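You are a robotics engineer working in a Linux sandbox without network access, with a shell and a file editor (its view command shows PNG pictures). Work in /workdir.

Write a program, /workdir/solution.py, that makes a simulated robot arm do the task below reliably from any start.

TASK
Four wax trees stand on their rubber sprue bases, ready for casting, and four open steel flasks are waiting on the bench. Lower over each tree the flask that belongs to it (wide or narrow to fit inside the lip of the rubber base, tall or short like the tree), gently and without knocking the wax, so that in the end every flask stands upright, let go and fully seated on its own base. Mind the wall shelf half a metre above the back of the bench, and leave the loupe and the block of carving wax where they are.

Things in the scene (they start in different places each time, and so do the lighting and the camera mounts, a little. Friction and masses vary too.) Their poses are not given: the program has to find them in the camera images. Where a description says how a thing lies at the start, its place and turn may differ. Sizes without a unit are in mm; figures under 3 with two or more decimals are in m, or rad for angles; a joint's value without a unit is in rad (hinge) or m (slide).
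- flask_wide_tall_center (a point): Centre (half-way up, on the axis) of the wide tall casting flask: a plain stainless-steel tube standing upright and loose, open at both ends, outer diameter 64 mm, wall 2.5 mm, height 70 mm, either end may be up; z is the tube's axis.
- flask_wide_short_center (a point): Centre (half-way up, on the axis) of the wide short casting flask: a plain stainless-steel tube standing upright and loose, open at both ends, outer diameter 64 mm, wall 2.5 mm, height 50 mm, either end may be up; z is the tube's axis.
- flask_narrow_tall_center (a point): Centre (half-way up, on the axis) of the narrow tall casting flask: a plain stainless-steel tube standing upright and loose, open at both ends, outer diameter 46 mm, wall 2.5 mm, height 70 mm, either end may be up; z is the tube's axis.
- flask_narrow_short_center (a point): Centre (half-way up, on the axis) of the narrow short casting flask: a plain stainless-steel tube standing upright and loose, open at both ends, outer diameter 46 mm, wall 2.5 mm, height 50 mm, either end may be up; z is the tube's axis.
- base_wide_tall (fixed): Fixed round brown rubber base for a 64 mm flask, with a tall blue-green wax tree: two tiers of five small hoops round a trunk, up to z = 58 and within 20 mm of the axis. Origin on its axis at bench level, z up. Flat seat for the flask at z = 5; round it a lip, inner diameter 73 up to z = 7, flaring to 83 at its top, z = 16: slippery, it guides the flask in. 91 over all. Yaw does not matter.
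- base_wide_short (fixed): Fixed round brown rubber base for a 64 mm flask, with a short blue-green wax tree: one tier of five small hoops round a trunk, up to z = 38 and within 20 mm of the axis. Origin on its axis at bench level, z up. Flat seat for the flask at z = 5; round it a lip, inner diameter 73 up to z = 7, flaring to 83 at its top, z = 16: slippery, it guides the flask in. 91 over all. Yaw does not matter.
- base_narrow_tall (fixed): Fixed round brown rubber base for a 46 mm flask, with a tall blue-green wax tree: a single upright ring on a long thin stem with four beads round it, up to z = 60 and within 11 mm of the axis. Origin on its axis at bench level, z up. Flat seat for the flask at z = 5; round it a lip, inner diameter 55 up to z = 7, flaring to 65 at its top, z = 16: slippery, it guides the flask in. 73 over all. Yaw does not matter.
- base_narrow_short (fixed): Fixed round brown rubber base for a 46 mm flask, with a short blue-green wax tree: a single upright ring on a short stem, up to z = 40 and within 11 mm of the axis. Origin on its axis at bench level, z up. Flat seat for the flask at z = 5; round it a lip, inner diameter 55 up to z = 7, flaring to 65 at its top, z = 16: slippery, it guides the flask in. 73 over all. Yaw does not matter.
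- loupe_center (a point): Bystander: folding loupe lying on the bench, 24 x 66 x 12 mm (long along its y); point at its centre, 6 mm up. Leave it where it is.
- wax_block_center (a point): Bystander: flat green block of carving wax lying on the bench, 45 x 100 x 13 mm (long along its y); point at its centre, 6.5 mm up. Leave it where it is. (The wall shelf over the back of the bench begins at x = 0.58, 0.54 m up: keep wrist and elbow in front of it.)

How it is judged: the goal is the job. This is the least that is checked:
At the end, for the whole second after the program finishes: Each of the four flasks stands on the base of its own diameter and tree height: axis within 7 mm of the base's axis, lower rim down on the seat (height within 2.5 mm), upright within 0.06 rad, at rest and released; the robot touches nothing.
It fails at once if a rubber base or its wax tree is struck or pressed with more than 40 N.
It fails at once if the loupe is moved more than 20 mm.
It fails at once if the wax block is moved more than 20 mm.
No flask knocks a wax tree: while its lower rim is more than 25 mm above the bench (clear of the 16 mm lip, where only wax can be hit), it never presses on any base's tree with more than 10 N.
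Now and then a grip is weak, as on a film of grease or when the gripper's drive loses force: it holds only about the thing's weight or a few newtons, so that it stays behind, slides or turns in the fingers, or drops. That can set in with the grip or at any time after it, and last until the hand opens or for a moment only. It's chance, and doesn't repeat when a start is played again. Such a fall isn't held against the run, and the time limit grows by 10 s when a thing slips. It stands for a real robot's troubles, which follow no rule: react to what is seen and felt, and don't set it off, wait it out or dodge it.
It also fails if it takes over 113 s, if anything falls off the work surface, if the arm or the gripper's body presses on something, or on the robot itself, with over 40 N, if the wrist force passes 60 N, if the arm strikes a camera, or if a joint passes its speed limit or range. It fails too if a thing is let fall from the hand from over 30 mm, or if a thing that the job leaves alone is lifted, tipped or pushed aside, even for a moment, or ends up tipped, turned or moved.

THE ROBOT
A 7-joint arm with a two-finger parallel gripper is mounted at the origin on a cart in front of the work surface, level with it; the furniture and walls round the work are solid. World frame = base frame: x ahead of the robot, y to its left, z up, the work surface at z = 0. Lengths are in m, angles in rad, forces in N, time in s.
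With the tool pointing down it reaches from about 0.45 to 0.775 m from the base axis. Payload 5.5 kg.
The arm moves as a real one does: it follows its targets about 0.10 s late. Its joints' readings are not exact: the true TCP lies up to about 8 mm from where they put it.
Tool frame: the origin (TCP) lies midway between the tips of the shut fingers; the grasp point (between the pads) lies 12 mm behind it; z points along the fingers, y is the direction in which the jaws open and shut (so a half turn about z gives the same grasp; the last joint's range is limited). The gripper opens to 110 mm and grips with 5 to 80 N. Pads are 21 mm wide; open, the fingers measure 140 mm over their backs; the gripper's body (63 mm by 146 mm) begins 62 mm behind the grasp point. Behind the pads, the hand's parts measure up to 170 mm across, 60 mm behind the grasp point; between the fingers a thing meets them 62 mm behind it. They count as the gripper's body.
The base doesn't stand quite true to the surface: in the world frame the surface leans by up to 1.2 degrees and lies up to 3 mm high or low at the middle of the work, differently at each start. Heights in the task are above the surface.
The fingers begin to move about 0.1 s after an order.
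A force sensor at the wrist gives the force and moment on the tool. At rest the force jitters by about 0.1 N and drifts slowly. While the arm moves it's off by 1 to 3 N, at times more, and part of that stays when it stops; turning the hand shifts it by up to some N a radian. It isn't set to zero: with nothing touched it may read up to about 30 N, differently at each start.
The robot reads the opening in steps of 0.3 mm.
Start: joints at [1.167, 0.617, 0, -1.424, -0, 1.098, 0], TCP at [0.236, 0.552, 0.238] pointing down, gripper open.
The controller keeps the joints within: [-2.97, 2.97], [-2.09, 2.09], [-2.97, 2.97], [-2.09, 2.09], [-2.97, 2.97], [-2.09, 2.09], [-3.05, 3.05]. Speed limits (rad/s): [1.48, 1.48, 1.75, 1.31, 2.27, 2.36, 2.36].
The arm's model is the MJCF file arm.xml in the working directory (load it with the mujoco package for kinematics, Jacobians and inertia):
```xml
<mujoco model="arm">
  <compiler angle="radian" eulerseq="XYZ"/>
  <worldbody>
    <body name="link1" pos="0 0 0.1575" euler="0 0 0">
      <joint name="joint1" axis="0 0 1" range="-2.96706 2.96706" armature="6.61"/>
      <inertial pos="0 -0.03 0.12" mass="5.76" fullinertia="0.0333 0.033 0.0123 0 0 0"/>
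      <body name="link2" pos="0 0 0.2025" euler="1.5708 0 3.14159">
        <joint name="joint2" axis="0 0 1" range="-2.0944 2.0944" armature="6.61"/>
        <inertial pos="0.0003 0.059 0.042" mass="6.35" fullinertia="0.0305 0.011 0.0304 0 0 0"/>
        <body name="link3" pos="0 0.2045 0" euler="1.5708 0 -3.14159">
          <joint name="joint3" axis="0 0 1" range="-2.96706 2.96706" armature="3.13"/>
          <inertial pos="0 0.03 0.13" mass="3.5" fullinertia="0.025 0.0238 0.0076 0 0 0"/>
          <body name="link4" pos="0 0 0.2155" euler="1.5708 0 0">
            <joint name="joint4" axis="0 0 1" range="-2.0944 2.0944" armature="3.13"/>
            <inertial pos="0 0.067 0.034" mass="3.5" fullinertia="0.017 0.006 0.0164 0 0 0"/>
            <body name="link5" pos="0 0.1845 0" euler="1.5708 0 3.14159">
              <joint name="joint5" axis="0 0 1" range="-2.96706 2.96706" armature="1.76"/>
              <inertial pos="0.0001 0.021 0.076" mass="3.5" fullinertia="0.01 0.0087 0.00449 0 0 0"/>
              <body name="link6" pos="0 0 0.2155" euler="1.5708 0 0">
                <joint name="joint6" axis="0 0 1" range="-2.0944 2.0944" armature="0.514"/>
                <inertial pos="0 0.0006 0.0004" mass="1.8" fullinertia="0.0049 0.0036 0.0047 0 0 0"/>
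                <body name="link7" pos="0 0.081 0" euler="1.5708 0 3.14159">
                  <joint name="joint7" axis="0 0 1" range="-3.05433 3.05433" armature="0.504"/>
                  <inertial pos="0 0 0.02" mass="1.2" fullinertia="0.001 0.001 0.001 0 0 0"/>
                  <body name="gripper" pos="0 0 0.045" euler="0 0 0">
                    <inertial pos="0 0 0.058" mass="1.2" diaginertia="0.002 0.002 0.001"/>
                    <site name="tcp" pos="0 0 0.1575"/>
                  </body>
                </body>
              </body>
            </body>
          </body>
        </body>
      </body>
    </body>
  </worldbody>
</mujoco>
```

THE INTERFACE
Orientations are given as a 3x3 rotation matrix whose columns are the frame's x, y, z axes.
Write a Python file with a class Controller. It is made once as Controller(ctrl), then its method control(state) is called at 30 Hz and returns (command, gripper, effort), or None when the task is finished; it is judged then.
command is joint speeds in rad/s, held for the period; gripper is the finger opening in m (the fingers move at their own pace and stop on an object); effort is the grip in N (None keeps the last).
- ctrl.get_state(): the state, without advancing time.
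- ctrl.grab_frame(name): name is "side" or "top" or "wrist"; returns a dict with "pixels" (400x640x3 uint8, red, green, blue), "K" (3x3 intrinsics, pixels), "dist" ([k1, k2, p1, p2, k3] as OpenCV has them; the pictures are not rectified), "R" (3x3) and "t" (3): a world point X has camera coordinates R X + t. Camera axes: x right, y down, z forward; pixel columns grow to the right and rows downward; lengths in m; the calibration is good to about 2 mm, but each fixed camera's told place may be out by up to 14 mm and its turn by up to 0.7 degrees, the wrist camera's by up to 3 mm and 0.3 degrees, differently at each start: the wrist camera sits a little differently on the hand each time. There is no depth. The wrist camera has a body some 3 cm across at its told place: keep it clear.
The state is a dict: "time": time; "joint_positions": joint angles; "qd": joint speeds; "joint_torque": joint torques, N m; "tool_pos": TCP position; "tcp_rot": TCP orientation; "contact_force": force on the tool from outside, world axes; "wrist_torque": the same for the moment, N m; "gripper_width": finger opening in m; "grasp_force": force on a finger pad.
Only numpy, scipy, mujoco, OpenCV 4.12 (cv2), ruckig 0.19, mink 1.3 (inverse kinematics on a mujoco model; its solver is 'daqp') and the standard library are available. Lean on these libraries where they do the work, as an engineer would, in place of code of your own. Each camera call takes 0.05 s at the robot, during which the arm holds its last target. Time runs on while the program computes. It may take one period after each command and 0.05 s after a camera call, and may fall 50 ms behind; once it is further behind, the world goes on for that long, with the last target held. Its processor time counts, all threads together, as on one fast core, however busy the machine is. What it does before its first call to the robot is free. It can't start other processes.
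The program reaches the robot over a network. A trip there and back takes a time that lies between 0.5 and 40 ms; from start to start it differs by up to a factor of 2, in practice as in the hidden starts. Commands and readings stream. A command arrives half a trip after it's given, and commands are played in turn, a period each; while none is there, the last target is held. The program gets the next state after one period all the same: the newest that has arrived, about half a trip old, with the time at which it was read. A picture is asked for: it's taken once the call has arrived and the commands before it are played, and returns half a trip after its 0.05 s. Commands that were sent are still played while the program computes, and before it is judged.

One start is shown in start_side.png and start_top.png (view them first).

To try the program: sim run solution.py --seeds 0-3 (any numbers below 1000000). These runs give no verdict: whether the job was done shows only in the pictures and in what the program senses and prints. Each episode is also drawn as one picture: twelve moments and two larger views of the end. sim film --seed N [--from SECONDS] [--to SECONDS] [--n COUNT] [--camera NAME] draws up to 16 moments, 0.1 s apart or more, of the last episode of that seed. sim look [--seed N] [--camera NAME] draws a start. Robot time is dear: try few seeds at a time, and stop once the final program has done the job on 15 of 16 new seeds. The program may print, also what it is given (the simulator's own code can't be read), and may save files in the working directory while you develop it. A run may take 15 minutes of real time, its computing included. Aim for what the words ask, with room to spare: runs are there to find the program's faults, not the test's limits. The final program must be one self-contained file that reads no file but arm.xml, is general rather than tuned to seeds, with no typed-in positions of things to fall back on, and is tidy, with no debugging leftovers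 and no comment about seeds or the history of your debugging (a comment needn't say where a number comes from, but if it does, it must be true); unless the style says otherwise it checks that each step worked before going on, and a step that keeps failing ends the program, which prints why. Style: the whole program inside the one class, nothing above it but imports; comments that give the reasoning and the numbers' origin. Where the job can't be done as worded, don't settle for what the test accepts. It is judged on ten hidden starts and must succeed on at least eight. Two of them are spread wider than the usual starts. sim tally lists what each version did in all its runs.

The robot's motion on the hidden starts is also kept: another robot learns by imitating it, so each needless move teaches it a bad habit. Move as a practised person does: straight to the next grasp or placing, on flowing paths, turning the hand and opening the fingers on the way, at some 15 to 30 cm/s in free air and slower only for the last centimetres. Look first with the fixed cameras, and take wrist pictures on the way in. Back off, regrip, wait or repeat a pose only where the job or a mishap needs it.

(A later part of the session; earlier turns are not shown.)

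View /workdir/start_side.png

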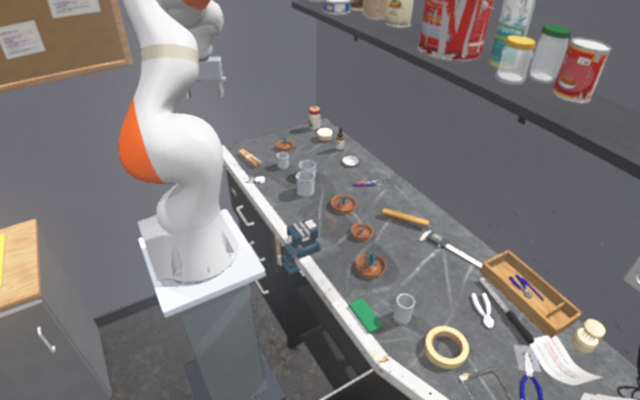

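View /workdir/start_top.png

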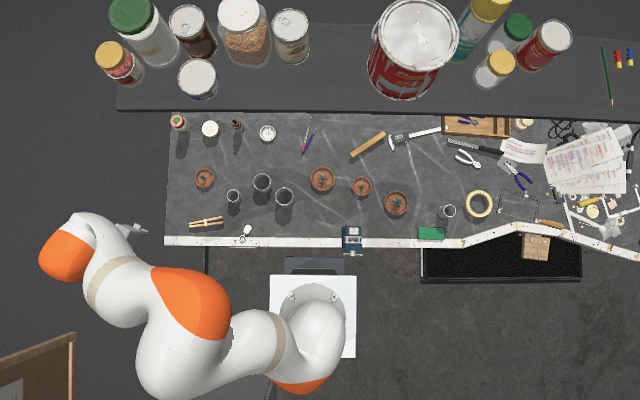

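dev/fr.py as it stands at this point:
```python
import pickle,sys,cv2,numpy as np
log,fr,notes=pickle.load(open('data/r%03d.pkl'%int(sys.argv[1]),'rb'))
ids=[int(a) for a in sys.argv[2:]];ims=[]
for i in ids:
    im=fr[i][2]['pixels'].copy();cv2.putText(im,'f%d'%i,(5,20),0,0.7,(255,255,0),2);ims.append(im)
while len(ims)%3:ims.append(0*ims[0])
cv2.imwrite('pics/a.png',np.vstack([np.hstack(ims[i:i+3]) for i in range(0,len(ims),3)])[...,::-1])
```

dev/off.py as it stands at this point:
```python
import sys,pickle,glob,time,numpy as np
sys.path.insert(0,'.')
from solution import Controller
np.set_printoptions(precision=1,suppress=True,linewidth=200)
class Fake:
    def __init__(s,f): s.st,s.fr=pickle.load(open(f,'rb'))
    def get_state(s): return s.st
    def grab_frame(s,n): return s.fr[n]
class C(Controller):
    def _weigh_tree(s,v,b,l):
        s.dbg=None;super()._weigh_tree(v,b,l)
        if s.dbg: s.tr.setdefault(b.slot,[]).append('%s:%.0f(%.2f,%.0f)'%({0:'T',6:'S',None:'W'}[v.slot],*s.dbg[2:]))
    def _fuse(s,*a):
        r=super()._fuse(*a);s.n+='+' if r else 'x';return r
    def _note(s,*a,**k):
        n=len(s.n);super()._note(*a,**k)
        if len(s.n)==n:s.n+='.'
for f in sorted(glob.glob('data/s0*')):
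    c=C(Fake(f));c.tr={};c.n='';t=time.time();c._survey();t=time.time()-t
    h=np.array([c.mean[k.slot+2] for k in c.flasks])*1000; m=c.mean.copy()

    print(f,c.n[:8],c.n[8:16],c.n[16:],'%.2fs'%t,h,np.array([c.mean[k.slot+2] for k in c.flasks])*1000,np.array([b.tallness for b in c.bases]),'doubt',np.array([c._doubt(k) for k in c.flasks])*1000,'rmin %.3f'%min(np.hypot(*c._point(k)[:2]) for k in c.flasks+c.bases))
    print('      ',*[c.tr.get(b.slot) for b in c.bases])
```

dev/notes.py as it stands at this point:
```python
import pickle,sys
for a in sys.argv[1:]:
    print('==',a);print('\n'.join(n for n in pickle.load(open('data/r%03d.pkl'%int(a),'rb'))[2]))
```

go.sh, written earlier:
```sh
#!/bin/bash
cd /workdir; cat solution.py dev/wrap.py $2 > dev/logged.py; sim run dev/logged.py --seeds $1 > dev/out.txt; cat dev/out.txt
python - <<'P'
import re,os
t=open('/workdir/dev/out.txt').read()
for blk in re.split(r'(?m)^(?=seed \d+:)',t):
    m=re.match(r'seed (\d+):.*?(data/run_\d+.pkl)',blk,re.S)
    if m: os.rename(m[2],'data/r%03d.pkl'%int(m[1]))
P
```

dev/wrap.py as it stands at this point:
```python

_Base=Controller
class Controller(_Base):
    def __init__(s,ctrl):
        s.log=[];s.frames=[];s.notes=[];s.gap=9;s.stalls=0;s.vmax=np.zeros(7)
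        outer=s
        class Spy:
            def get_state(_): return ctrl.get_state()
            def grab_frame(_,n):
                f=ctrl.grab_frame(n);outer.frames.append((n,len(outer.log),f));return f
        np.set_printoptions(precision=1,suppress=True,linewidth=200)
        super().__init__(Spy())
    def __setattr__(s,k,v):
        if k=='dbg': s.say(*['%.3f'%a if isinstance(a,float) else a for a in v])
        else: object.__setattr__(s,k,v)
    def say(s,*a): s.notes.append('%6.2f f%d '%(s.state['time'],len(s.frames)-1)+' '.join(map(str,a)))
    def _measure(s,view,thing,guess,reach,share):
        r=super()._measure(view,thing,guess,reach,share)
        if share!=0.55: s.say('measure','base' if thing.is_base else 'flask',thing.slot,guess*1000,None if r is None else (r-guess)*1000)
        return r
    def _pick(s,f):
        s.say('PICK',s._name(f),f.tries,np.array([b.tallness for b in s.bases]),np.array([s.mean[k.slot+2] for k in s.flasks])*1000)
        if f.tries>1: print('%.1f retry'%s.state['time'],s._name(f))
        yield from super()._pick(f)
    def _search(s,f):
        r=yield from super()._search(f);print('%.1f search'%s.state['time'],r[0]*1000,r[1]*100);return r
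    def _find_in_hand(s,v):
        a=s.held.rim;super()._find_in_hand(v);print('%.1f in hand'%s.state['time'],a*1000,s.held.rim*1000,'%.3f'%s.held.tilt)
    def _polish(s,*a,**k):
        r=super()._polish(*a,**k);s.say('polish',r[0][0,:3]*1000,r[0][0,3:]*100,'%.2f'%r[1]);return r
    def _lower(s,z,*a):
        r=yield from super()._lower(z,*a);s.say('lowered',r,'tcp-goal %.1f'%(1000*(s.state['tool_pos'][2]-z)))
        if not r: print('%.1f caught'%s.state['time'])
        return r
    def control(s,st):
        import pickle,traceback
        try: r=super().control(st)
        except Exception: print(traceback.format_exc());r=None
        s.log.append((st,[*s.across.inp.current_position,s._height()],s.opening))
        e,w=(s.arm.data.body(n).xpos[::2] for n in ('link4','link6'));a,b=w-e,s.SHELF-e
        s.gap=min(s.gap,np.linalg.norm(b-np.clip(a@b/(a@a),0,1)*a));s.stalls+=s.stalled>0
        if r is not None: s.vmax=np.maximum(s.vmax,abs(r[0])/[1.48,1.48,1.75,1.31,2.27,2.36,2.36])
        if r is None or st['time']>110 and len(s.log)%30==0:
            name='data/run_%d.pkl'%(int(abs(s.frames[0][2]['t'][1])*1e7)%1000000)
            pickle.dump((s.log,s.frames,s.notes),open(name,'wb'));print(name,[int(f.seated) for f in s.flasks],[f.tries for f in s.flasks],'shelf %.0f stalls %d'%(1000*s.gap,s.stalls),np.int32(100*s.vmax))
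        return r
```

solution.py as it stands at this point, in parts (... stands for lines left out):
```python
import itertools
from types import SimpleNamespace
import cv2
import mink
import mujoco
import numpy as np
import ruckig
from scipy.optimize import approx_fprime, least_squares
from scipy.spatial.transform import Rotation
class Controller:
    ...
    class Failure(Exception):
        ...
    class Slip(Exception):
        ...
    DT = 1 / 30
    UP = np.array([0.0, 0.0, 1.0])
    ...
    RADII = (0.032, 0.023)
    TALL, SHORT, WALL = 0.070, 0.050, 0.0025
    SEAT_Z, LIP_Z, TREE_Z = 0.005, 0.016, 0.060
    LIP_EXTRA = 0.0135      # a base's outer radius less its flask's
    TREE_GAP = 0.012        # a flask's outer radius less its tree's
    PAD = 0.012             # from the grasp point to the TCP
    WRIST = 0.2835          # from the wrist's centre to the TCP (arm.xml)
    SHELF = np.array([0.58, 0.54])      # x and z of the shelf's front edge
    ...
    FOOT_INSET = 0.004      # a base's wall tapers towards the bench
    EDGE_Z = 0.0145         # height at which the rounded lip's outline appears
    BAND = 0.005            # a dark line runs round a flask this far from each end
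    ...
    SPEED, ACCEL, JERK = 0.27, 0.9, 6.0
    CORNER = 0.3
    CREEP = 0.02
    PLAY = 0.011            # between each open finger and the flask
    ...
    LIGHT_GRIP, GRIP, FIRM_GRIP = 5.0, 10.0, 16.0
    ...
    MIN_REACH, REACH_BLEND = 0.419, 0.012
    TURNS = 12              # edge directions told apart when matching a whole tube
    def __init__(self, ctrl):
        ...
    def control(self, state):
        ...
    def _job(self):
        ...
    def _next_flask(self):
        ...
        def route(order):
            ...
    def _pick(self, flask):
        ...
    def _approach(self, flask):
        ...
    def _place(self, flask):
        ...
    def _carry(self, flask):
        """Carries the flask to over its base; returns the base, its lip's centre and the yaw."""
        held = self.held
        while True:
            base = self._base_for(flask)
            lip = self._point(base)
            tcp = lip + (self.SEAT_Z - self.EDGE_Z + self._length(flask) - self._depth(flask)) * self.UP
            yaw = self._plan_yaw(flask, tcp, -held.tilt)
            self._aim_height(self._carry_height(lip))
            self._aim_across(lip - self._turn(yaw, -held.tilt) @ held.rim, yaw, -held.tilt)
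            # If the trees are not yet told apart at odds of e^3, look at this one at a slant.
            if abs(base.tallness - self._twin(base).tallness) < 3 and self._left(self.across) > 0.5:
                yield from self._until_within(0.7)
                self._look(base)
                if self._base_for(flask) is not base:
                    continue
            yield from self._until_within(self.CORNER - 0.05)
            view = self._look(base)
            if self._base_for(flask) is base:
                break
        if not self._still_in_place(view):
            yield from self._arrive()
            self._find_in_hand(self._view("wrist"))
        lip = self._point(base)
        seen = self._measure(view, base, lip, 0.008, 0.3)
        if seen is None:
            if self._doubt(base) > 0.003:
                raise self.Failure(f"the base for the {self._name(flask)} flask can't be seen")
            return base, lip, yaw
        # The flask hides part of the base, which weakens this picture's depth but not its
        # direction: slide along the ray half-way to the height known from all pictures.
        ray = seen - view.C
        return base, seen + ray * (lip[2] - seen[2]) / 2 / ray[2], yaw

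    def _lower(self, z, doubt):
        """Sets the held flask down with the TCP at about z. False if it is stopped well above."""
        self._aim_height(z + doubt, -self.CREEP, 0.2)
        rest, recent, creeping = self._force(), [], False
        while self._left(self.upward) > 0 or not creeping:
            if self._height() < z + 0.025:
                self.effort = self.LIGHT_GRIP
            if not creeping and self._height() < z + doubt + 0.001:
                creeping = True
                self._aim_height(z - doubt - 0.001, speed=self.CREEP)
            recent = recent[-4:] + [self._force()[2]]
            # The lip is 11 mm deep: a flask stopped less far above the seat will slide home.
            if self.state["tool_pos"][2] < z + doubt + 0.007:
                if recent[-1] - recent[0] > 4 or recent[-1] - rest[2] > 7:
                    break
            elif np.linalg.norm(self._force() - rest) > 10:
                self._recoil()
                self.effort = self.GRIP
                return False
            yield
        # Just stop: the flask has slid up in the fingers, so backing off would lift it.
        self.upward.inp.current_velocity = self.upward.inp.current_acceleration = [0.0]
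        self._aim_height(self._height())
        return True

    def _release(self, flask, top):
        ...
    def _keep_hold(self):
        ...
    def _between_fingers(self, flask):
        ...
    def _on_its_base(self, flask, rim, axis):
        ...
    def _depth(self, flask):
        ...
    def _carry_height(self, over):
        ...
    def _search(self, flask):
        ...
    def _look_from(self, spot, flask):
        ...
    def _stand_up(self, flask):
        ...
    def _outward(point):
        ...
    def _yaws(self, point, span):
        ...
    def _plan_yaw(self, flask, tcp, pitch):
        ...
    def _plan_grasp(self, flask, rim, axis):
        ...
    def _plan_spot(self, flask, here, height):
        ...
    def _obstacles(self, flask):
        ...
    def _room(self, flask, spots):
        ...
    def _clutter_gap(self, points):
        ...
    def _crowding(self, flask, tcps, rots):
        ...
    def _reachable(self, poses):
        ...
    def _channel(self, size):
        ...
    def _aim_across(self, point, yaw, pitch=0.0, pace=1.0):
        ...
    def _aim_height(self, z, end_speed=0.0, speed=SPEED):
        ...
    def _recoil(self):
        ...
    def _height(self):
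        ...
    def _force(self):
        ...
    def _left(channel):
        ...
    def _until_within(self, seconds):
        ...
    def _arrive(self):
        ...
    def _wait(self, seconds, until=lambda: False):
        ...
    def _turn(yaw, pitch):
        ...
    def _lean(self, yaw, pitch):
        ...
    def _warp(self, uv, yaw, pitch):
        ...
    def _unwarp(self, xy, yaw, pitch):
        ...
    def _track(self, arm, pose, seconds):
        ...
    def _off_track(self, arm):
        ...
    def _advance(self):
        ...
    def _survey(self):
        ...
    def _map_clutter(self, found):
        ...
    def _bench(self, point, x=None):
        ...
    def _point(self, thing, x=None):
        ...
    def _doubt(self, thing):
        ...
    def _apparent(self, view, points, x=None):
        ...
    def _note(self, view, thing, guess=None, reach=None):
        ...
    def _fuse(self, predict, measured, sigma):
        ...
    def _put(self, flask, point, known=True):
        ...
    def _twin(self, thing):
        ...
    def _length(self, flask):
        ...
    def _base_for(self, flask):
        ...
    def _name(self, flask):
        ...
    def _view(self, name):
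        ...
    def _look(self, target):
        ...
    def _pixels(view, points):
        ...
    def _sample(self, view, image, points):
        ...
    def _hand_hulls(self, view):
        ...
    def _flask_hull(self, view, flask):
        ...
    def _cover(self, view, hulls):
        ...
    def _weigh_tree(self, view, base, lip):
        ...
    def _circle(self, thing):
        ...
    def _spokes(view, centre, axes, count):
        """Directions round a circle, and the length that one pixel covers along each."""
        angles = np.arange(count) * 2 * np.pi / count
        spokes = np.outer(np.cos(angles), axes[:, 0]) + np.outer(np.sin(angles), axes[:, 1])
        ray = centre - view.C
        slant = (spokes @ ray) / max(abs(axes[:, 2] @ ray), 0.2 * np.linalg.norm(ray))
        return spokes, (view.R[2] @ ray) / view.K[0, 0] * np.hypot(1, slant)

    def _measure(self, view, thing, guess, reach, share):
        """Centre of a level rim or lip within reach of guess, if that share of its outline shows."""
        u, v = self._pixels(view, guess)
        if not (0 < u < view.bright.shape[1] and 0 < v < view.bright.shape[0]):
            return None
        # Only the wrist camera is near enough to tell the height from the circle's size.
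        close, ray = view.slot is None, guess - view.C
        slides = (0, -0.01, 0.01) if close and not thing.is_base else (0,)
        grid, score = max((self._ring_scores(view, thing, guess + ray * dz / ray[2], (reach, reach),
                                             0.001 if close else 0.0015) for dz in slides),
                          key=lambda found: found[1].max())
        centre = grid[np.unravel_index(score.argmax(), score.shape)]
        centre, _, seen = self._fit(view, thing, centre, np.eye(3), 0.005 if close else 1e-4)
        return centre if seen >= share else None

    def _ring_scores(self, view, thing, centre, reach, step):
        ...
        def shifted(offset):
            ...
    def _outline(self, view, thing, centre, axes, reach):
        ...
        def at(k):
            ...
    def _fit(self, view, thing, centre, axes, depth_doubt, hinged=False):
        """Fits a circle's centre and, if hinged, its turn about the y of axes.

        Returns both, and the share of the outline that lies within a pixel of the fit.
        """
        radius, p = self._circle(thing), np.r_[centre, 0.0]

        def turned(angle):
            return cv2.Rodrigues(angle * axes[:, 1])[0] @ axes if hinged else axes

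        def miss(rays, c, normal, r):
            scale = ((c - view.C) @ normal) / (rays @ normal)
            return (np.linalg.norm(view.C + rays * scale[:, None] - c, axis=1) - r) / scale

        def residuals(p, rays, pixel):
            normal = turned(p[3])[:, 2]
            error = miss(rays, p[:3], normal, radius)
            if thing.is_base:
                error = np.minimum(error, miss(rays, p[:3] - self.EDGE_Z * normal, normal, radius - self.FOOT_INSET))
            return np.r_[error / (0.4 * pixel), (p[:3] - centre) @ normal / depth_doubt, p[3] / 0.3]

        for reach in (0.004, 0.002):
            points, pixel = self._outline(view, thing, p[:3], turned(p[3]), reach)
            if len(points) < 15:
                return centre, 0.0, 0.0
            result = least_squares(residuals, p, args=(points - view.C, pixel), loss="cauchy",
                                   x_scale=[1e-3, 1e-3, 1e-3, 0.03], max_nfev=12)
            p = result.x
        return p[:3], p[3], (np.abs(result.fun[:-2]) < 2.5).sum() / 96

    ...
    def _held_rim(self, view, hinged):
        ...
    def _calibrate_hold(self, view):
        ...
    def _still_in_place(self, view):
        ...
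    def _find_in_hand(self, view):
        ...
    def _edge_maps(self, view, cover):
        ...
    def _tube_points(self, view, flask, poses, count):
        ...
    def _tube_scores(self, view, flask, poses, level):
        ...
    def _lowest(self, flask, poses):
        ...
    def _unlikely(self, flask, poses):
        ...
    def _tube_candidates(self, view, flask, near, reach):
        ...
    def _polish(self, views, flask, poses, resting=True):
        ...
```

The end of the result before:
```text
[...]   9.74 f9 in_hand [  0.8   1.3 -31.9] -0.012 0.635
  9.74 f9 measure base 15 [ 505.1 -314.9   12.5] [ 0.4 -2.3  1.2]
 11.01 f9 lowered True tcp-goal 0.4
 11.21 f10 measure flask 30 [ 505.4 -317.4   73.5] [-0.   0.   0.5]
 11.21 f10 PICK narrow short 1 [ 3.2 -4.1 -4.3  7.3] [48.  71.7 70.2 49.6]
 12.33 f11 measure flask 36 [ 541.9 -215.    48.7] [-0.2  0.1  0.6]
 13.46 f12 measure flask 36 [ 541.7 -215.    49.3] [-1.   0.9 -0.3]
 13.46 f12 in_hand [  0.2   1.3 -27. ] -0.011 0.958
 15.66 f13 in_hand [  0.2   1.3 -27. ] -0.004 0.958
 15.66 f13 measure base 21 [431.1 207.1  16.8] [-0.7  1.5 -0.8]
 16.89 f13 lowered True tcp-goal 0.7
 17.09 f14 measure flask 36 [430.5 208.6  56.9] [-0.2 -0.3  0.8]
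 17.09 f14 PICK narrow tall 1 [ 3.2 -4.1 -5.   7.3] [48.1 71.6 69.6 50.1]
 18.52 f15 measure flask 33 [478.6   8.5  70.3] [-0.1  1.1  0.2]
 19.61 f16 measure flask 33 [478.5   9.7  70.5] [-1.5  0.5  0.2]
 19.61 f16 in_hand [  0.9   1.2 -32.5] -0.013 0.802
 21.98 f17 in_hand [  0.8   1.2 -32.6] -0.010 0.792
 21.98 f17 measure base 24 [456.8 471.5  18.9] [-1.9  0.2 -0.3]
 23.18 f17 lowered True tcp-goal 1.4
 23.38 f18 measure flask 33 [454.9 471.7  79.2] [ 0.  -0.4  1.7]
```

```bash
cd /workdir; python dev/fr.py 7 5 6 9; cat > dev/centre.py <<'E'
import sys,pickle,re,numpy as np
sys.path.insert(0,'.')
from solution import Controller
from types import SimpleNamespace as N
np.set_printoptions(precision=1,suppress=True,linewidth=200)
for a in sys.argv[1:]:
    log,fr,notes=pickle.load(open('data/r%03d.pkl'%int(a),'rb'))
    class Fake:
        i=0
        def get_state(s): return log[0][0]
        def grab_frame(s,n): s.i+=1;return fr[s.i-1][2]
    k=Fake();c=Controller(k);c._survey();o=[]
    for p,n in zip(notes,notes[1:]):
        if 'PICK' in p: name=p
        if 'lowered' in p and 'measure flask' in n and 'None' not in n:
            k.i=int(n.split()[1][1:]);v=c._view('wrist');g,d=[np.array(x.split(),float)/1000 for x in re.findall(r'\[(.*?)\]',n)]
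            R=0.032 if 'wide' in name else 0.023;L=0.07 if 'tall' in name else 0.05;rim=g+d
            lip=rim-[0,0,L+0.005-0.0145]
            b,_,seen=c._fit(v,N(radius=R,is_base=True),lip,np.eye(3),0.0003)
            o.append('%s(%.2f)'%(v.rot.T@(lip-b)*1000,seen))
    print(a,*o)
E
python dev/centre.py 7 8 9 10
```

View /workdir/pics/a.png

```text
7 [-2.9  0.9 -1.8](0.48) [-1.9 -1.2 -0.1](0.34) [ 0.5 -0.1 -0.1](0.58) [-0.1  0.2 -4.4](0.33)
8 [-0.8 -1.4 -0.6](0.49) [-0.5 -1.3 -0.1](0.40) [-1.3 -1.4 -3.9](0.38) [-1.1 -1.4 -0.8](0.56)
9 [-0.5 -0.6 -0.2](0.38) [-0.3  0.7 -0.5](0.55) [-0.8  0.6 -0.6](0.45) [-0.3  0.1  0. ](0.29)
10 [-1.6 -0.3 -0. ](0.33) [-0.6 -0.9 -0.1](0.57) [ 0.2  0.2 -3.3](0.32) [-0.2  0.1 -0.4](0.48)
```

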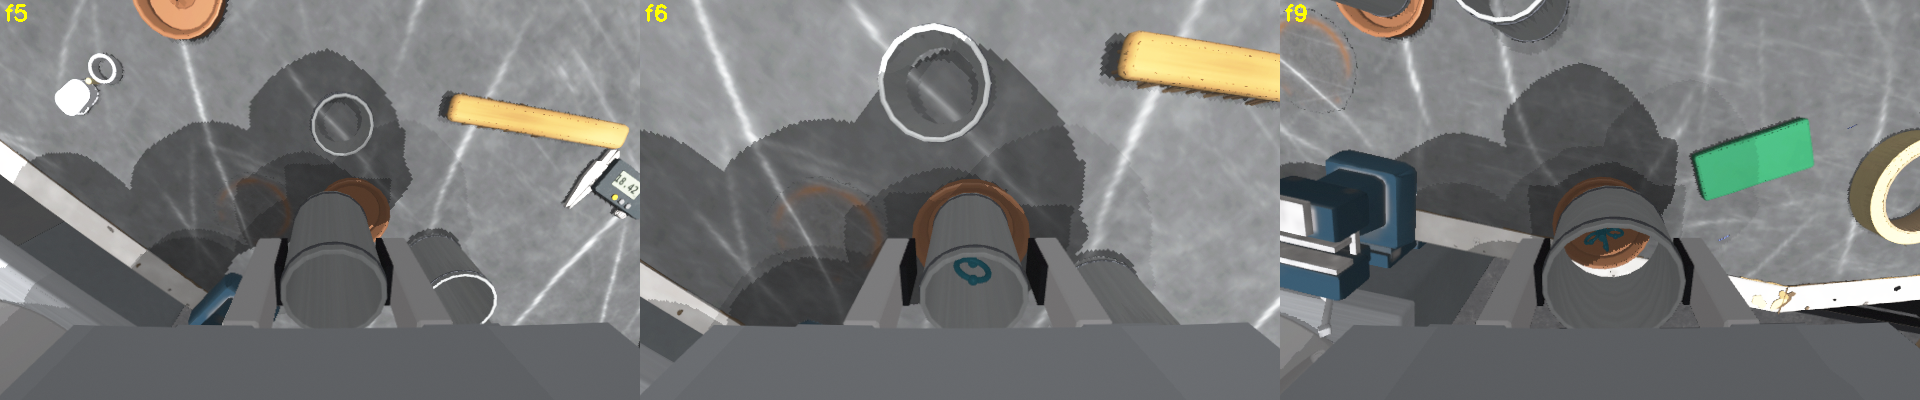

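```bash
cd /workdir; python - <<'E'
s=open('solution.py').read()
def rep(a,b,n=1):
    global s
    assert s.count(a)>=1,a
    s=s.replace(a,b)
i=s.index("            yield from self._until_within(self.CORNER - 0.05)");j=s.index("    def _lower")
s=s[:i]+'''            # A base that is still ahead of the camera is hidden behind the flask.
            ahead = self._turn(yaw, 0.0)[:2, 0]
            while (self._left(self.across) > self.CORNER - 0.05
                   or np.subtract(self.across.inp.target_position, self.across.inp.current_position)[:2] @ ahead > 0.004):
                yield
            view = self._look(base)
            if self._base_for(flask) is base:
                break
        if not self._still_in_place(view):
            yield from self._arrive()
            self._find_in_hand(self._view("wrist"))
        # Half a circle tells little about its distance, so that leans on the earlier pictures.
        seen = self._measure(view, base, self._point(base), 0.01, 0.33, depth_doubt=0.0012)
        if seen is None:
            self._aim_across(lip + 0.05 * np.r_[ahead, 0], yaw, -held.tilt)
            yield from self._arrive()
            seen = self._measure(self._look(base), base, self._point(base), 0.025, 0.4)
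        if seen is None:
            raise self.Failure(f"the base for the {self._name(flask)} flask can't be seen")
        return base, seen, yaw

'''+s[j:]
rep("def _measure(self, view, thing, guess, reach, share):","def _measure(self, view, thing, guess, reach, share, depth_doubt=0.008):")
rep('''        centre, _, seen = self._fit(view, thing, centre, np.eye(3), 0.005 if close else 1e-4)''','''        centre, _, seen = self._fit(view, thing, centre, np.eye(3), depth_doubt if close else 1e-4)''')
rep('''            return np.r_[error / (0.4 * pixel), (p[:3] - centre) @ normal / depth_doubt, p[3] / 0.3]
''','''            # Cauchy's loss on the points, so that strays don't pull; the two priors stay quadratic.
            error = np.sign(error) * np.sqrt(np.log1p((error / (0.4 * pixel)) ** 2))
            return np.r_[error, (p[:3] - centre) @ normal / depth_doubt, p[3] / 0.3]
''')
rep('''args=(points - view.C, pixel), loss="cauchy",
                                   x_scale=[1e-3, 1e-3, 1e-3, 0.03], max_nfev=12)''','''args=(points - view.C, pixel),
                                   x_scale=[1e-3, 1e-3, 1e-3, 0.03], ftol=1e-3, max_nfev=12)''')
rep("(np.abs(result.fun[:-2]) < 2.5).sum() / 96","(result.fun[:-2] ** 2 < np.log1p(2.5 ** 2)).sum() / 96")
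open('solution.py','w').write(s)
w=open('dev/wrap.py').read()
w=w.replace("reach,share):\n        r=super()._measure(view,thing,guess,reach,share)","reach,share,**k):\n        r=super()._measure(view,thing,guess,reach,share,**k)")
open('dev/wrap.py','w').write(w)
E
cat > dev/drop.py <<'E'

_B2=Controller
class Controller(_B2):
    drops=0;dropping=False;due=None
    def control(s,st):
        r=super().control(st)
        if r is None: return r
        h=s.held
        if not h: s.dropping=False
        elif s.drops<2 and h.flask.tries==1 and not s.dropping and st['tool_pos'][2]>0.1:
            v=np.array(s.across.inp.current_velocity[:2])
            land=st['tool_pos'][:2]+0.27*v
            if np.linalg.norm(v)>0.15 and land[0]>0.42:
                others=[t for t in s.bases if t is not s._base_for(h.flask)]
                if min(np.linalg.norm(s._point(t)[:2]-land) for t in others)<0.045:
                    s.dropping=True;s.drops+=1;print('%.1f DROP'%st['time'],s._name(h.flask),land*1000)
        return (r[0],0.11,r[2]) if s.dropping else r
E
OMP_NUM_THREADS=1 python dev/off.py | grep ^data | cut -c1-120; dev/go.sh 23-26 dev/drop.py;  python dev/notes.py 23 24 25 26 | grep  "==\|polish\|search\|spot\|found"
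```

```text
data/s000.pkl ++++++++ ++++++++ +....... 0.25s [50.5 69.3 69.8 50.1] [50.5 69.3 69.8 50.1] [ 8.7 -3.6 -1.6  4.3] doubt [
data/s001.pkl ++++++++ ++++++++ .+.+.... 0.25s [69.6 50.3 68.9 51.1] [69.6 50.3 68.9 51.1] [-1.7  7.3 -1.8 10.9] doubt [
data/s002.pkl ++++++++ ++.+++++ ...+..+. 0.24s [49.9 70.1 66.2 53.6] [49.9 70.1 66.2 53.6] [-3.4  4.2  0.  -7.1] doubt [
data/s003.pkl ++++++++ ++++++++ ..+.+... 0.25s [67.4 52.4 49.6 70.4] [67.4 52.4 49.6 70.4] [ 2.7 -4.  11.6 -3. ] doubt [
data/s004.pkl ++++++++ ++++++++ .+.+..+. 0.24s [69.4 50.5 48.1 71.4] [69.4 50.5 48.1 71.4] [-2.1  8.5  2.2 -2.3] doubt [
data/s005.pkl ++++++++ ++++++++ +.+..... 0.25s [51.3 68.7 68.8 51. ] [51.3 68.7 68.8 51. ] [-5.7  4.2  6.4 -2.9] doubt [
data/s006.pkl ++++++++ ++++++++ .+..+... 0.24s [69.1 50.8 70.  50. ] [69.1 50.8 70.  50. ] [ 2.5 -9.2  3.9 -2. ] doubt [
data/s007.pkl ++++++++ ++++++++ ......+. 0.23s [70.1 49.9 69.5 50.5] [70.1 49.9 69.5 50.5] [-2.4  4.4  4.  -4.2] doubt [
data/s008.pkl ++++++++ ++++++.+ .....++. 0.26s [69.6 50.2 69.9 50.1] [69.6 50.2 69.9 50.1] [ 2.2 -4.   2.7 -2.5] doubt [
data/s009.pkl ++++++++ ++++++++ ...++.+. 0.26s [47.9 72.  48.  71.7] [47.9 72.  48.  71.7] [ 3.8 -3.7  4.1 -7. ] doubt [
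data/s010.pkl ++++++++ ++++.+++ ...++... 0.25s [46.3 73.3 69.7 50.4] [46.3 73.3 69.7 50.4] [ 3.2 -4.1 -2.9  7.3] doubt [
data/s011.pkl ++++++++ ++++++++ .+.+.... 0.26s [70.1 49.8 68.6 51.3] [70.1 49.8 68.6 51.3] [-2.7 10.7 -3.7  8.2] doubt [
data/s012.pkl ++++++++ ++++++++ +.+..... 0.25s [68.8 51.  51.  69.2] [68.8 51.  51.  69.2] [-6.2  4.1  8.9 -3.4] doubt [
data/s013.pkl ++++++++ ++++++++ +.....+. 0.25s [69.  51.  67.3 52.2] [69.  51.  67.3 52.2] [ 6.7 -2.4  4.1 -3.4] doubt [
seed 23: ran (44.93 s, 1.84 s of it while the program computed)
  peaks (forces smoothed over 0.04 s; joint_speed as a share of its limit): {'wrist_N': 9.23, 'joint_speed': 0.72}
  printed:
    10.0 DROP wide tall [489.7 -49.2]
    10.2 retry wide tall
    15.1 search [507.7  54.1  37.8] [ 86.6 -50.    0. ]
    24.4 retry wide tall
    data/run_194512.pkl [1, 1, 1, 1] [1, 3, 1, 1] shelf 96 stalls 0 [45 34  0 63 64 34 72]
seed 24: ran (43.45 s, 1.87 s of it while the program computed)
  peaks (forces smoothed over 0.04 s; joint_speed as a share of its limit): {'wrist_N': 8.67, 'joint_speed': 0.84}
  printed:
    15.1 DROP narrow short [ 467.8 -165.2]
    15.3 retry narrow short
    19.8 search [584.9 -88.7  22.6] [94.2 33.5  1.6]
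    30.2 retry narrow short
    data/run_39464.pkl [1, 1, 1, 1] [1, 1, 1, 3] shelf 97 stalls 0 [43 43 16 82 84 31 70]
seed 25: ran (64.72 s, 3.56 s of it while the program computed)
  peaks (forces smoothed over 0.04 s; joint_speed as a share of its limit): {'wrist_N': 8.8, 'joint_speed': 0.85}
  printed:
    15.2 DROP narrow short [ 508.6 -260.4]
    15.4 retry narrow short
    20.9 search [ 578.8 -429.3   26.5] [99.8  6.1  1.3]
    30.5 retry narrow short
    41.1 DROP wide tall [ 477.5 -257.1]
    41.3 retry wide tall
    46.1 search [ 464.3 -407.8   36.2] [-35.1 -93.6   0. ]
    55.5 retry wide tall
    data/run_82162.pkl [1, 1, 1, 1] [3, 1, 1, 3] shelf 106 stalls 2 [68 34 85 53 85 65 85]
seed 26: ran (50.19 s, 6.38 s of it while the program computed)
  peaks (forces smoothed over 0.04 s; joint_speed as a share of its limit): {'wrist_N': 11.66, 'joint_speed': 0.67}
  printed:
    3.9 DROP narrow short [489.3  86.1]
    4.1 retry narrow short
    8.7 search [414.2 133.6  48.3] [  0.   0. 100.]
    18.8 DROP wide short [493.2 -44.9]
    19.0 retry wide short
    27.4 search [428.6  44.8  49. ] [  0.   0. 100.]
    41.0 search [ 476.6 -360.4   71.1] [  0.   0. 100.]
    data/run_176641.pkl [1, 1, 1, 1] [2, 1, 1, 2] shelf 122 stalls 0 [46 40  0 59  0 33 67]
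seed 23 drawn, picture: /workdir/pics/film_35_23.png
seed 24 drawn, picture: /workdir/pics/film_35_24.png
seed 25 drawn, picture: /workdir/pics/film_35_25.png
seed 26 drawn, picture: /workdir/pics/film_35_26.png
4 run
== 23
 12.69 f10 polish [477.1  71.3  38.1] [-86.7  49.9  -1. ] 0.46
 15.12 f11 polish [477.4  71.6  37.8] [-86.6  50.   -0. ] 0.42
 15.12 f11 search [477.4  71.6  37.8] [-86.6  50.   -0. ] 0.422
 19.75 f11 spot [508.   68.4  76.8] 2.344 0.691
== 24
 17.48 f14 polish [560.9 -95.4  22.1] [94.3 33.2  1.6] 0.44
 19.75 f15 polish [561.4 -97.   22.2] [94.2 33.5  1.6] 0.43
 19.75 f15 search [561.4 -97.   22.2] [94.2 33.5  1.6] 0.429
 25.28 f15 spot [534.5 -96.8  50.4] 2.096 1.628
== 25
 18.31 f14 polish [ 555.5 -428.    31.4] [99.8  7.  -0.2] 0.71
 20.88 f15 polish [ 553.9 -430.8   26.1] [99.8  6.1  1.3] 0.55
 20.88 f15 search [ 553.9 -430.8   26.1] [99.8  6.1  1.3] 0.554
 25.65 f15 spot [ 502.1 -430.1   53.3] 3.638 2.115
 43.68 f23 polish [ 477.1 -374.6   36.8] [35.5 93.5  0.2] 0.60
 46.06 f24 polish [ 476.6 -375.    36.2] [35.1 93.6 -0. ] 0.55
 46.06 f24 search [ 476.6 -375.    36.2] [35.1 93.6 -0. ] 0.552
 50.92 f24 spot [ 504.  -344.9   72.9] 1.611 0.794
== 26
  6.47 f6 polish [413.6 133.9  24.2] [ -0.5  -0.5 100. ] 0.43
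  8.66 f7 polish [414.2 133.8  24.5] [ -0.3   0.3 100. ] 0.59
  8.66 f7 search [414.2 133.8  24.5] [ -0.3   0.3 100. ] 0.592
 21.18 f14 polish [541.3 -43.4  34.5] [ 2.5 -4.3 99.9] 0.38
 23.32 f15 polish [538.6 -44.7  33.5] [13.1  4.5 99. ] 0.05
 23.32 f15 search [538.6 -44.7  33.5] [13.1  4.5 99. ] 0.055
 25.07 f16 polish [429.3  42.5  28. ] [-3.2  5.1 99.8] 0.60
 27.38 f17 polish [428.2  44.5  25.4] [ -0.1   0.  100. ] 0.67
 27.38 f17 search [428.2  44.5  25.4] [ -0.1   0.  100. ] 0.674
 38.87 f26 polish [ 477.6 -360.9   42.1] [ -0.    0.4 100. ] 0.79
 40.96 f27 polish [ 476.7 -360.4   37. ] [ -0.1   0.8 100. ] 0.75
 40.96 f27 search [ 476.7 -360.4   37. ] [ -0.1   0.8 100. ] 0.749
```

```bash
cd /workdir; sim film --seed 25 --from 15 --to 36 --n 16 --camera side; python dev/notes.py 26 | grep -v tree | tail -32;  python dev/fr.py 26 5 6 13 14 15 17 25 26 27
```

View /workdir/pics/a.png

View /workdir/pics/film_35_25.png

```text
picture: /workdir/pics/part_0_25.png
 27.38 f17 polish [428.2  44.5  25.4] [ -0.1   0.  100. ] 0.67
 27.38 f17 search [428.2  44.5  25.4] [ -0.1   0.  100. ] 0.674
 27.38 f17 measure flask 27 [428.2  44.5  50.4] [ 0.4  0.2 -1.4]
 27.38 f17 grasp [428.6  44.8  22. ] 3.354 0.000 0.000 0.003
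 29.25 f18 measure flask 27 [428.6  44.8  49. ] [-1.1 -0.2  0.2]
 29.25 f18 in_hand [  1.    0.1 -27.4] -0.007 0.844
 30.23 f19 in_hand [  0.9   0.1 -27.4] -0.007 0.844
 30.23 f19 measure base 15 [511.7  80.1  16.4] [ 2.9  2.4 -1.4]
 31.34 f19 lowered True tcp-goal 2.6
 31.54 f20 measure flask 27 [514.6  82.4  55.5] [-2.9 -0.5 -0.9]
 31.54 f20 PICK wide tall 1 [-4.9 23.4  8.1 -5.7] [51.8 68.1 69.9 49.7]
 32.92 f21 measure flask 30 [ 458.8 -104.6   70.5] [-1.6 -3.7 -1.5]
 32.92 f21 grasp [ 457.3 -108.3   37. ] 3.354 0.000 0.000 0.000
 34.01 f22 measure flask 30 [ 457.3 -108.3   69. ] [1.3 0.5 1.6]
 34.01 f22 in_hand [ -1.5   0.2 -33.7] -0.006 0.781
 35.06 f23 in_hand [ -1.6   0.2 -33.6] -0.012 0.760
 35.06 f23 measure base 18 [ 517.2 -217.3   18.3] [ 1.2 -3.8 -1.4]
 36.07 f23 lowered True tcp-goal 4.6
 36.27 f24 measure flask 30 [ 518.4 -221.1   77.4] [-2.1  3.5  0.8]
 36.27 f24 PICK narrow tall 1 [-4.9 23.4  8.1 -5.7] [51.9 67.9 69.6 49.9]
 37.52 f25 measure flask 33 [ 476.4 -363.9   73.7] None
 38.87 f26 polish [ 477.6 -360.9   42.1] [ -0.    0.4 100. ] 0.79
 40.96 f27 polish [ 476.7 -360.4   37. ] [ -0.1   0.8 100. ] 0.75
 40.96 f27 search [ 476.7 -360.4   37. ] [ -0.1   0.8 100. ] 0.749
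 40.96 f27 measure flask 33 [ 476.6 -360.1   72. ] [-0.1 -0.3 -0.9]
 40.96 f27 grasp [ 476.6 -360.4   39.1] 2.572 0.000 -0.000 0.002
 42.85 f28 measure flask 33 [ 476.6 -360.3   71.1] [-0.6  0.6  1.7]
 42.85 f28 in_hand [  0.5   0.2 -34.1] -0.017 0.906
 46.59 f29 in_hand [  0.5   0.1 -34.1] -0.021 0.948
 46.59 f29 measure base 21 [519.2 488.1  13.7] [-1.8  4.7 -0.5]
 47.88 f29 lowered True tcp-goal -0.9
 48.04 f30 measure flask 33 [517.4 492.8  73.7] [-0.1 -1.2 -1.2]
```

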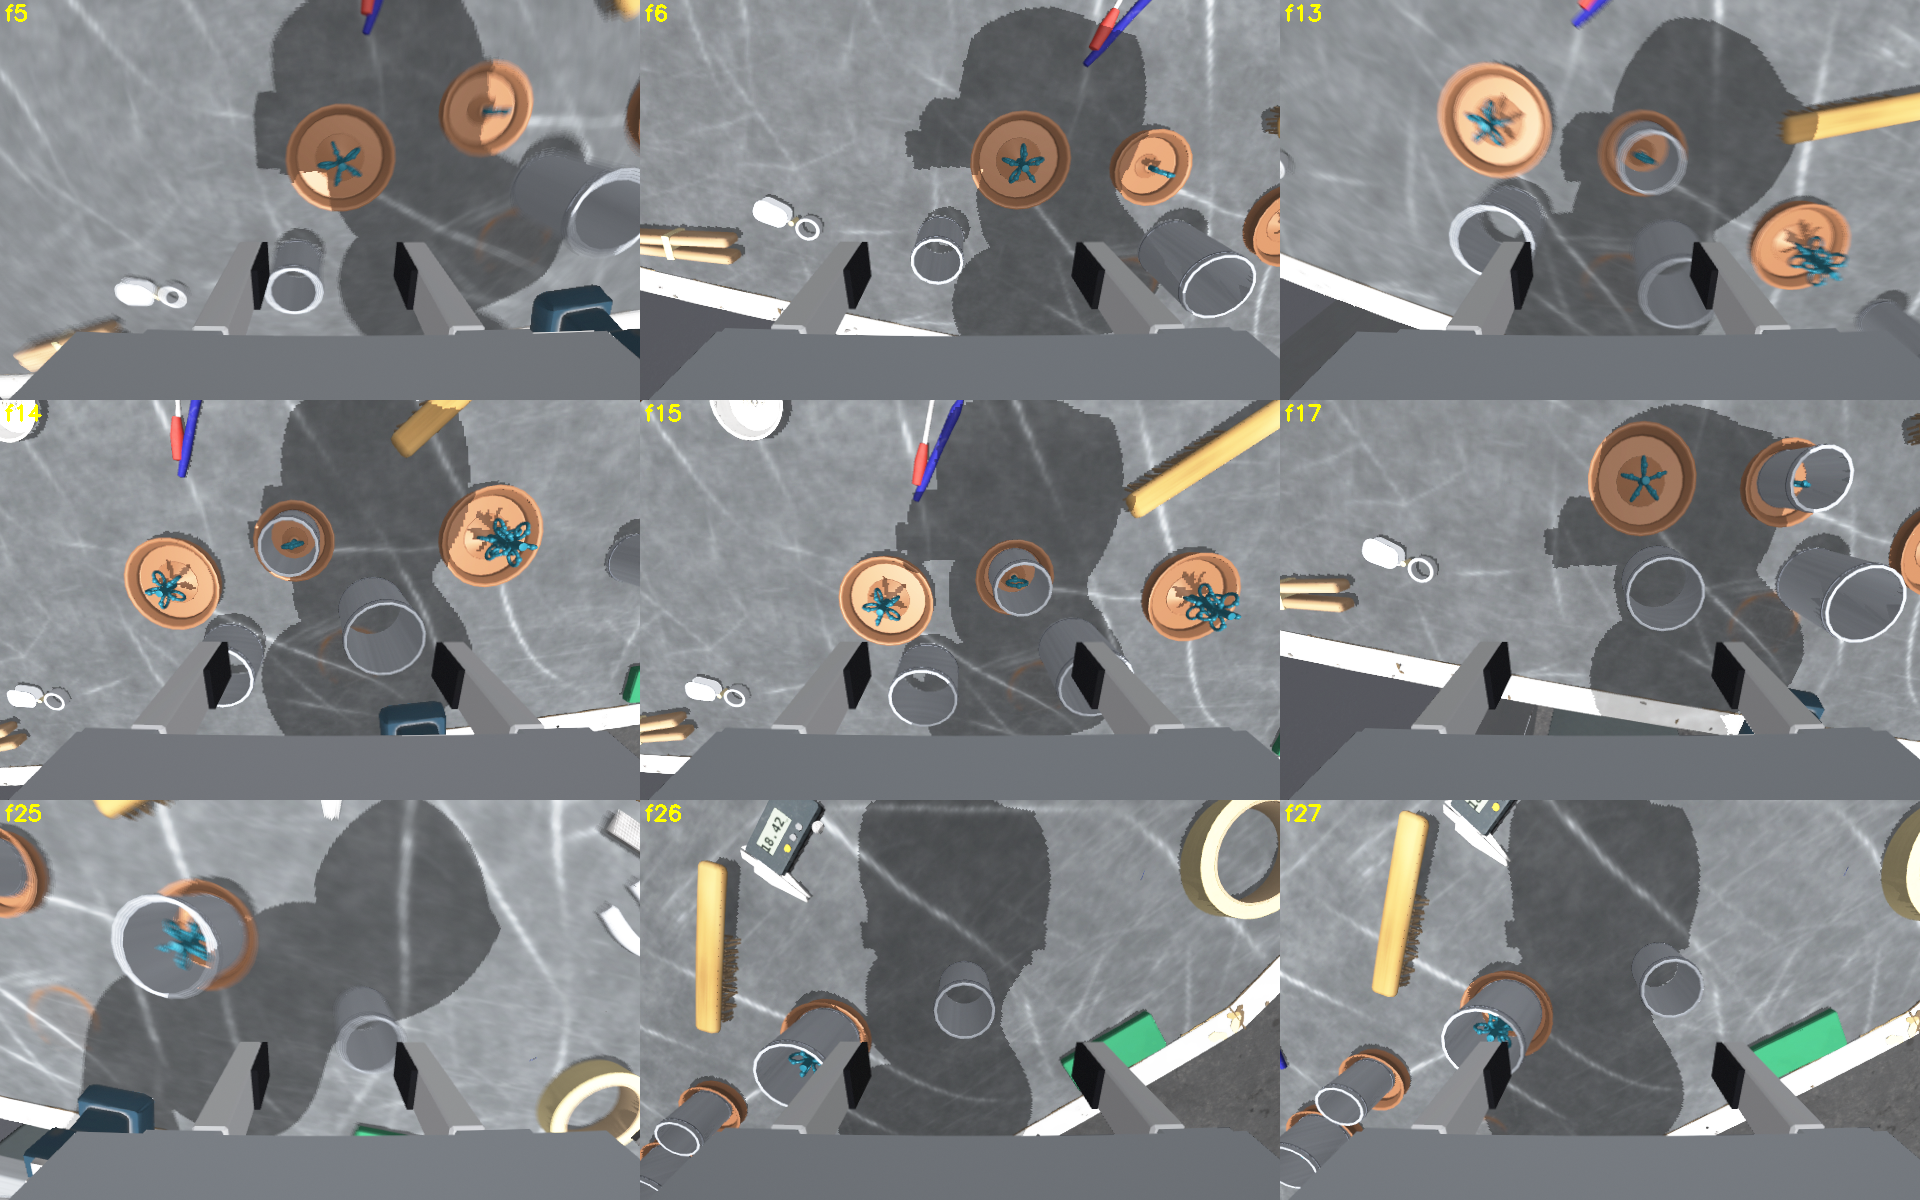

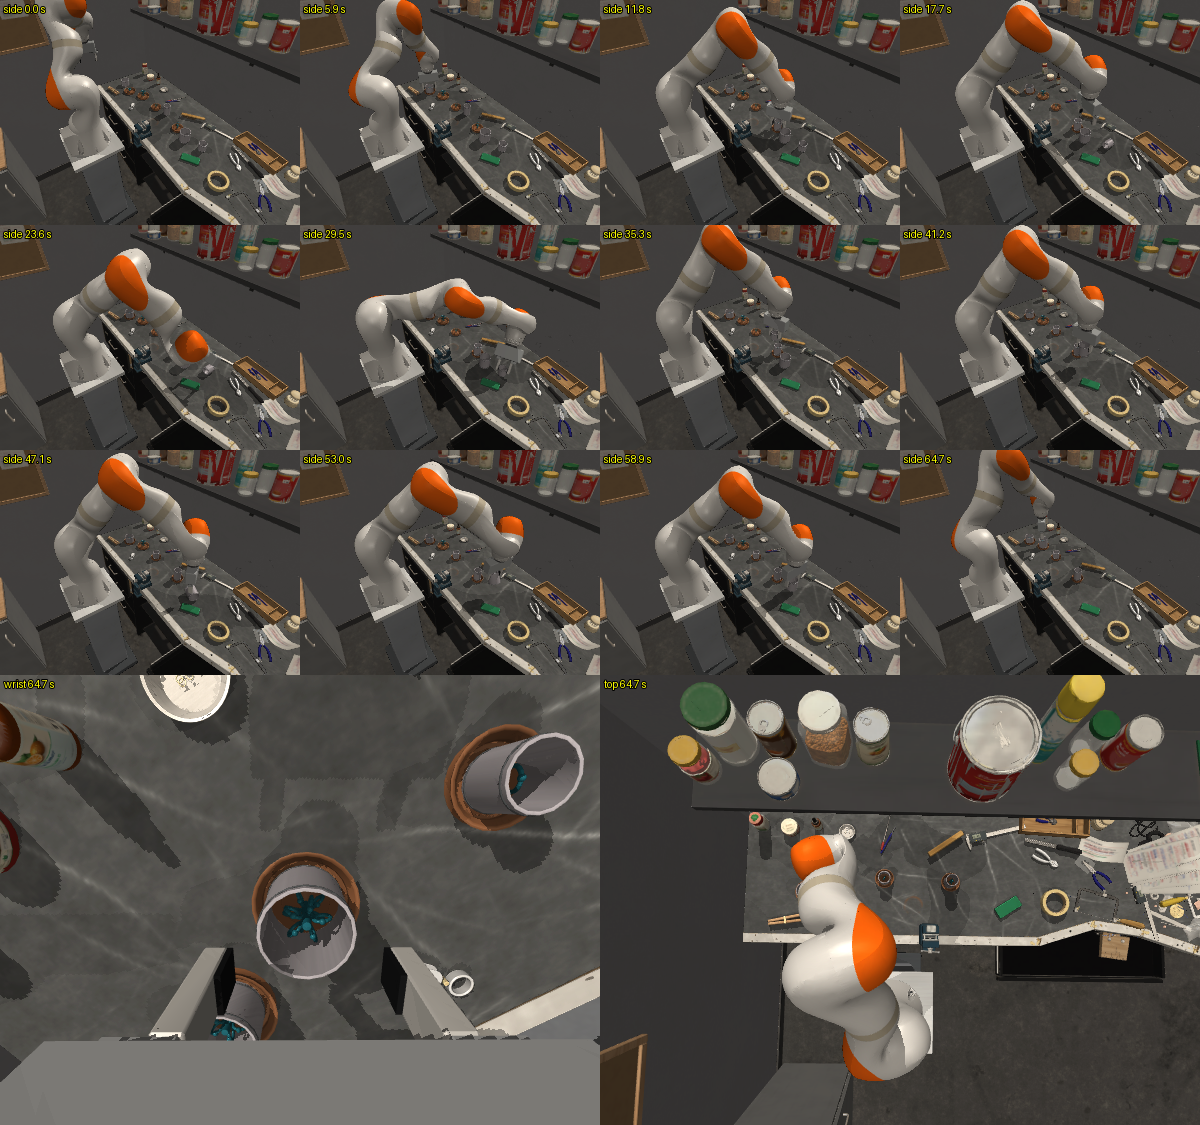

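```bash
cd /workdir; python dev/centre.py 23 24 25 26; cat > dev/tau.py <<'E'
import sys,pickle,re,numpy as np
sys.path.insert(0,'.')
from solution import Controller
from types import SimpleNamespace as N
np.set_printoptions(precision=1,suppress=True,linewidth=200)
for a in sys.argv[1:]:
    log,fr,notes=pickle.load(open('data/r%03d.pkl'%int(a),'rb'))
    class Fake:
        i=0
        def get_state(s): return log[0][0]
        def grab_frame(s,n): s.i+=1;return fr[s.i-1][2]
    k=Fake();c=Controller(k);c._survey()
    A=[];b=[]
    for i in range(3,len(fr)):
        k.i=i;v=c._view('wrist');n=fr[i][1];s0,s1=log[n-1][0],log[n][0]
        vel=(s1['tool_pos']-s0['tool_pos'])/(s1['time']-s0['time'])
        for j,t in enumerate(c.bases):
            p=c._measure(v,t,c._point(t),0.015,0.75)
            if p is None: continue
            for d in range(2):
                r=np.zeros(11);r[2*j+d]=1;r[8]=vel[d];r[9:]=v.rot[d,:2];A.append(r);b.append(p[d])
    A=np.array(A);b=np.array(b);x=np.linalg.lstsq(np.vstack([A,0.3*np.eye(11)[9:]]),np.r_[b,0,0],rcond=None)[0]
    print(a,len(b),'tau ms %.1f rms %.1f'%(x[8]*1000,1000*np.std(A@x-b)))
E
python dev/tau.py 1 2 3 4 5 6 7 8 9 10 23 24 25 26
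```

View /workdir/pics/part_0_25.png

```text
23 [-0.9 -1.4 -0.3](0.42) [-0.7 -0.1  0.4](0.55) [-0.4  0.3 -0.1](0.32) [-0.   0.4 -0.1](0.52)
24 [-0.4 -0.1 -0.2](0.31) [-0.5 -0.7 -0.4](0.55) [ 0.2 -0.2  0. ](0.33) [-0.4  0.2 -0.2](0.44)
25 [-0.8 -0.  -0.1](0.38) [-1.1 -0.5 -0.3](0.49) [-0.1  0.1 -0.3](0.33) [-1.   0.8  0.1](0.56)
26 [-0.3 -0.9 -0.4](0.28) [-2.2  1.1 -0.4](0.35) [-1.3 -1.2 -0.7](0.53) [-0.2  4.  -0.3](0.50)
1 14 tau ms -1.9 rms 1.4
2 22 tau ms 5.8 rms 1.4
3 8 tau ms -6.0 rms 0.1
4 4 tau ms -18.5 rms 0.6
5 10 tau ms -1.4 rms 0.4
6 14 tau ms -0.5 rms 0.9
7 8 tau ms 1.3 rms 1.4
8 6 tau ms 6.0 rms 0.1
9 12 tau ms 9.9 rms 0.8
10 10 tau ms 4.7 rms 0.3
23 10 tau ms -3.1 rms 0.5
24 16 tau ms 2.4 rms 0.8
25 10 tau ms 2.5 rms 0.3
26 36 tau ms 22.9 rms 0.9
```

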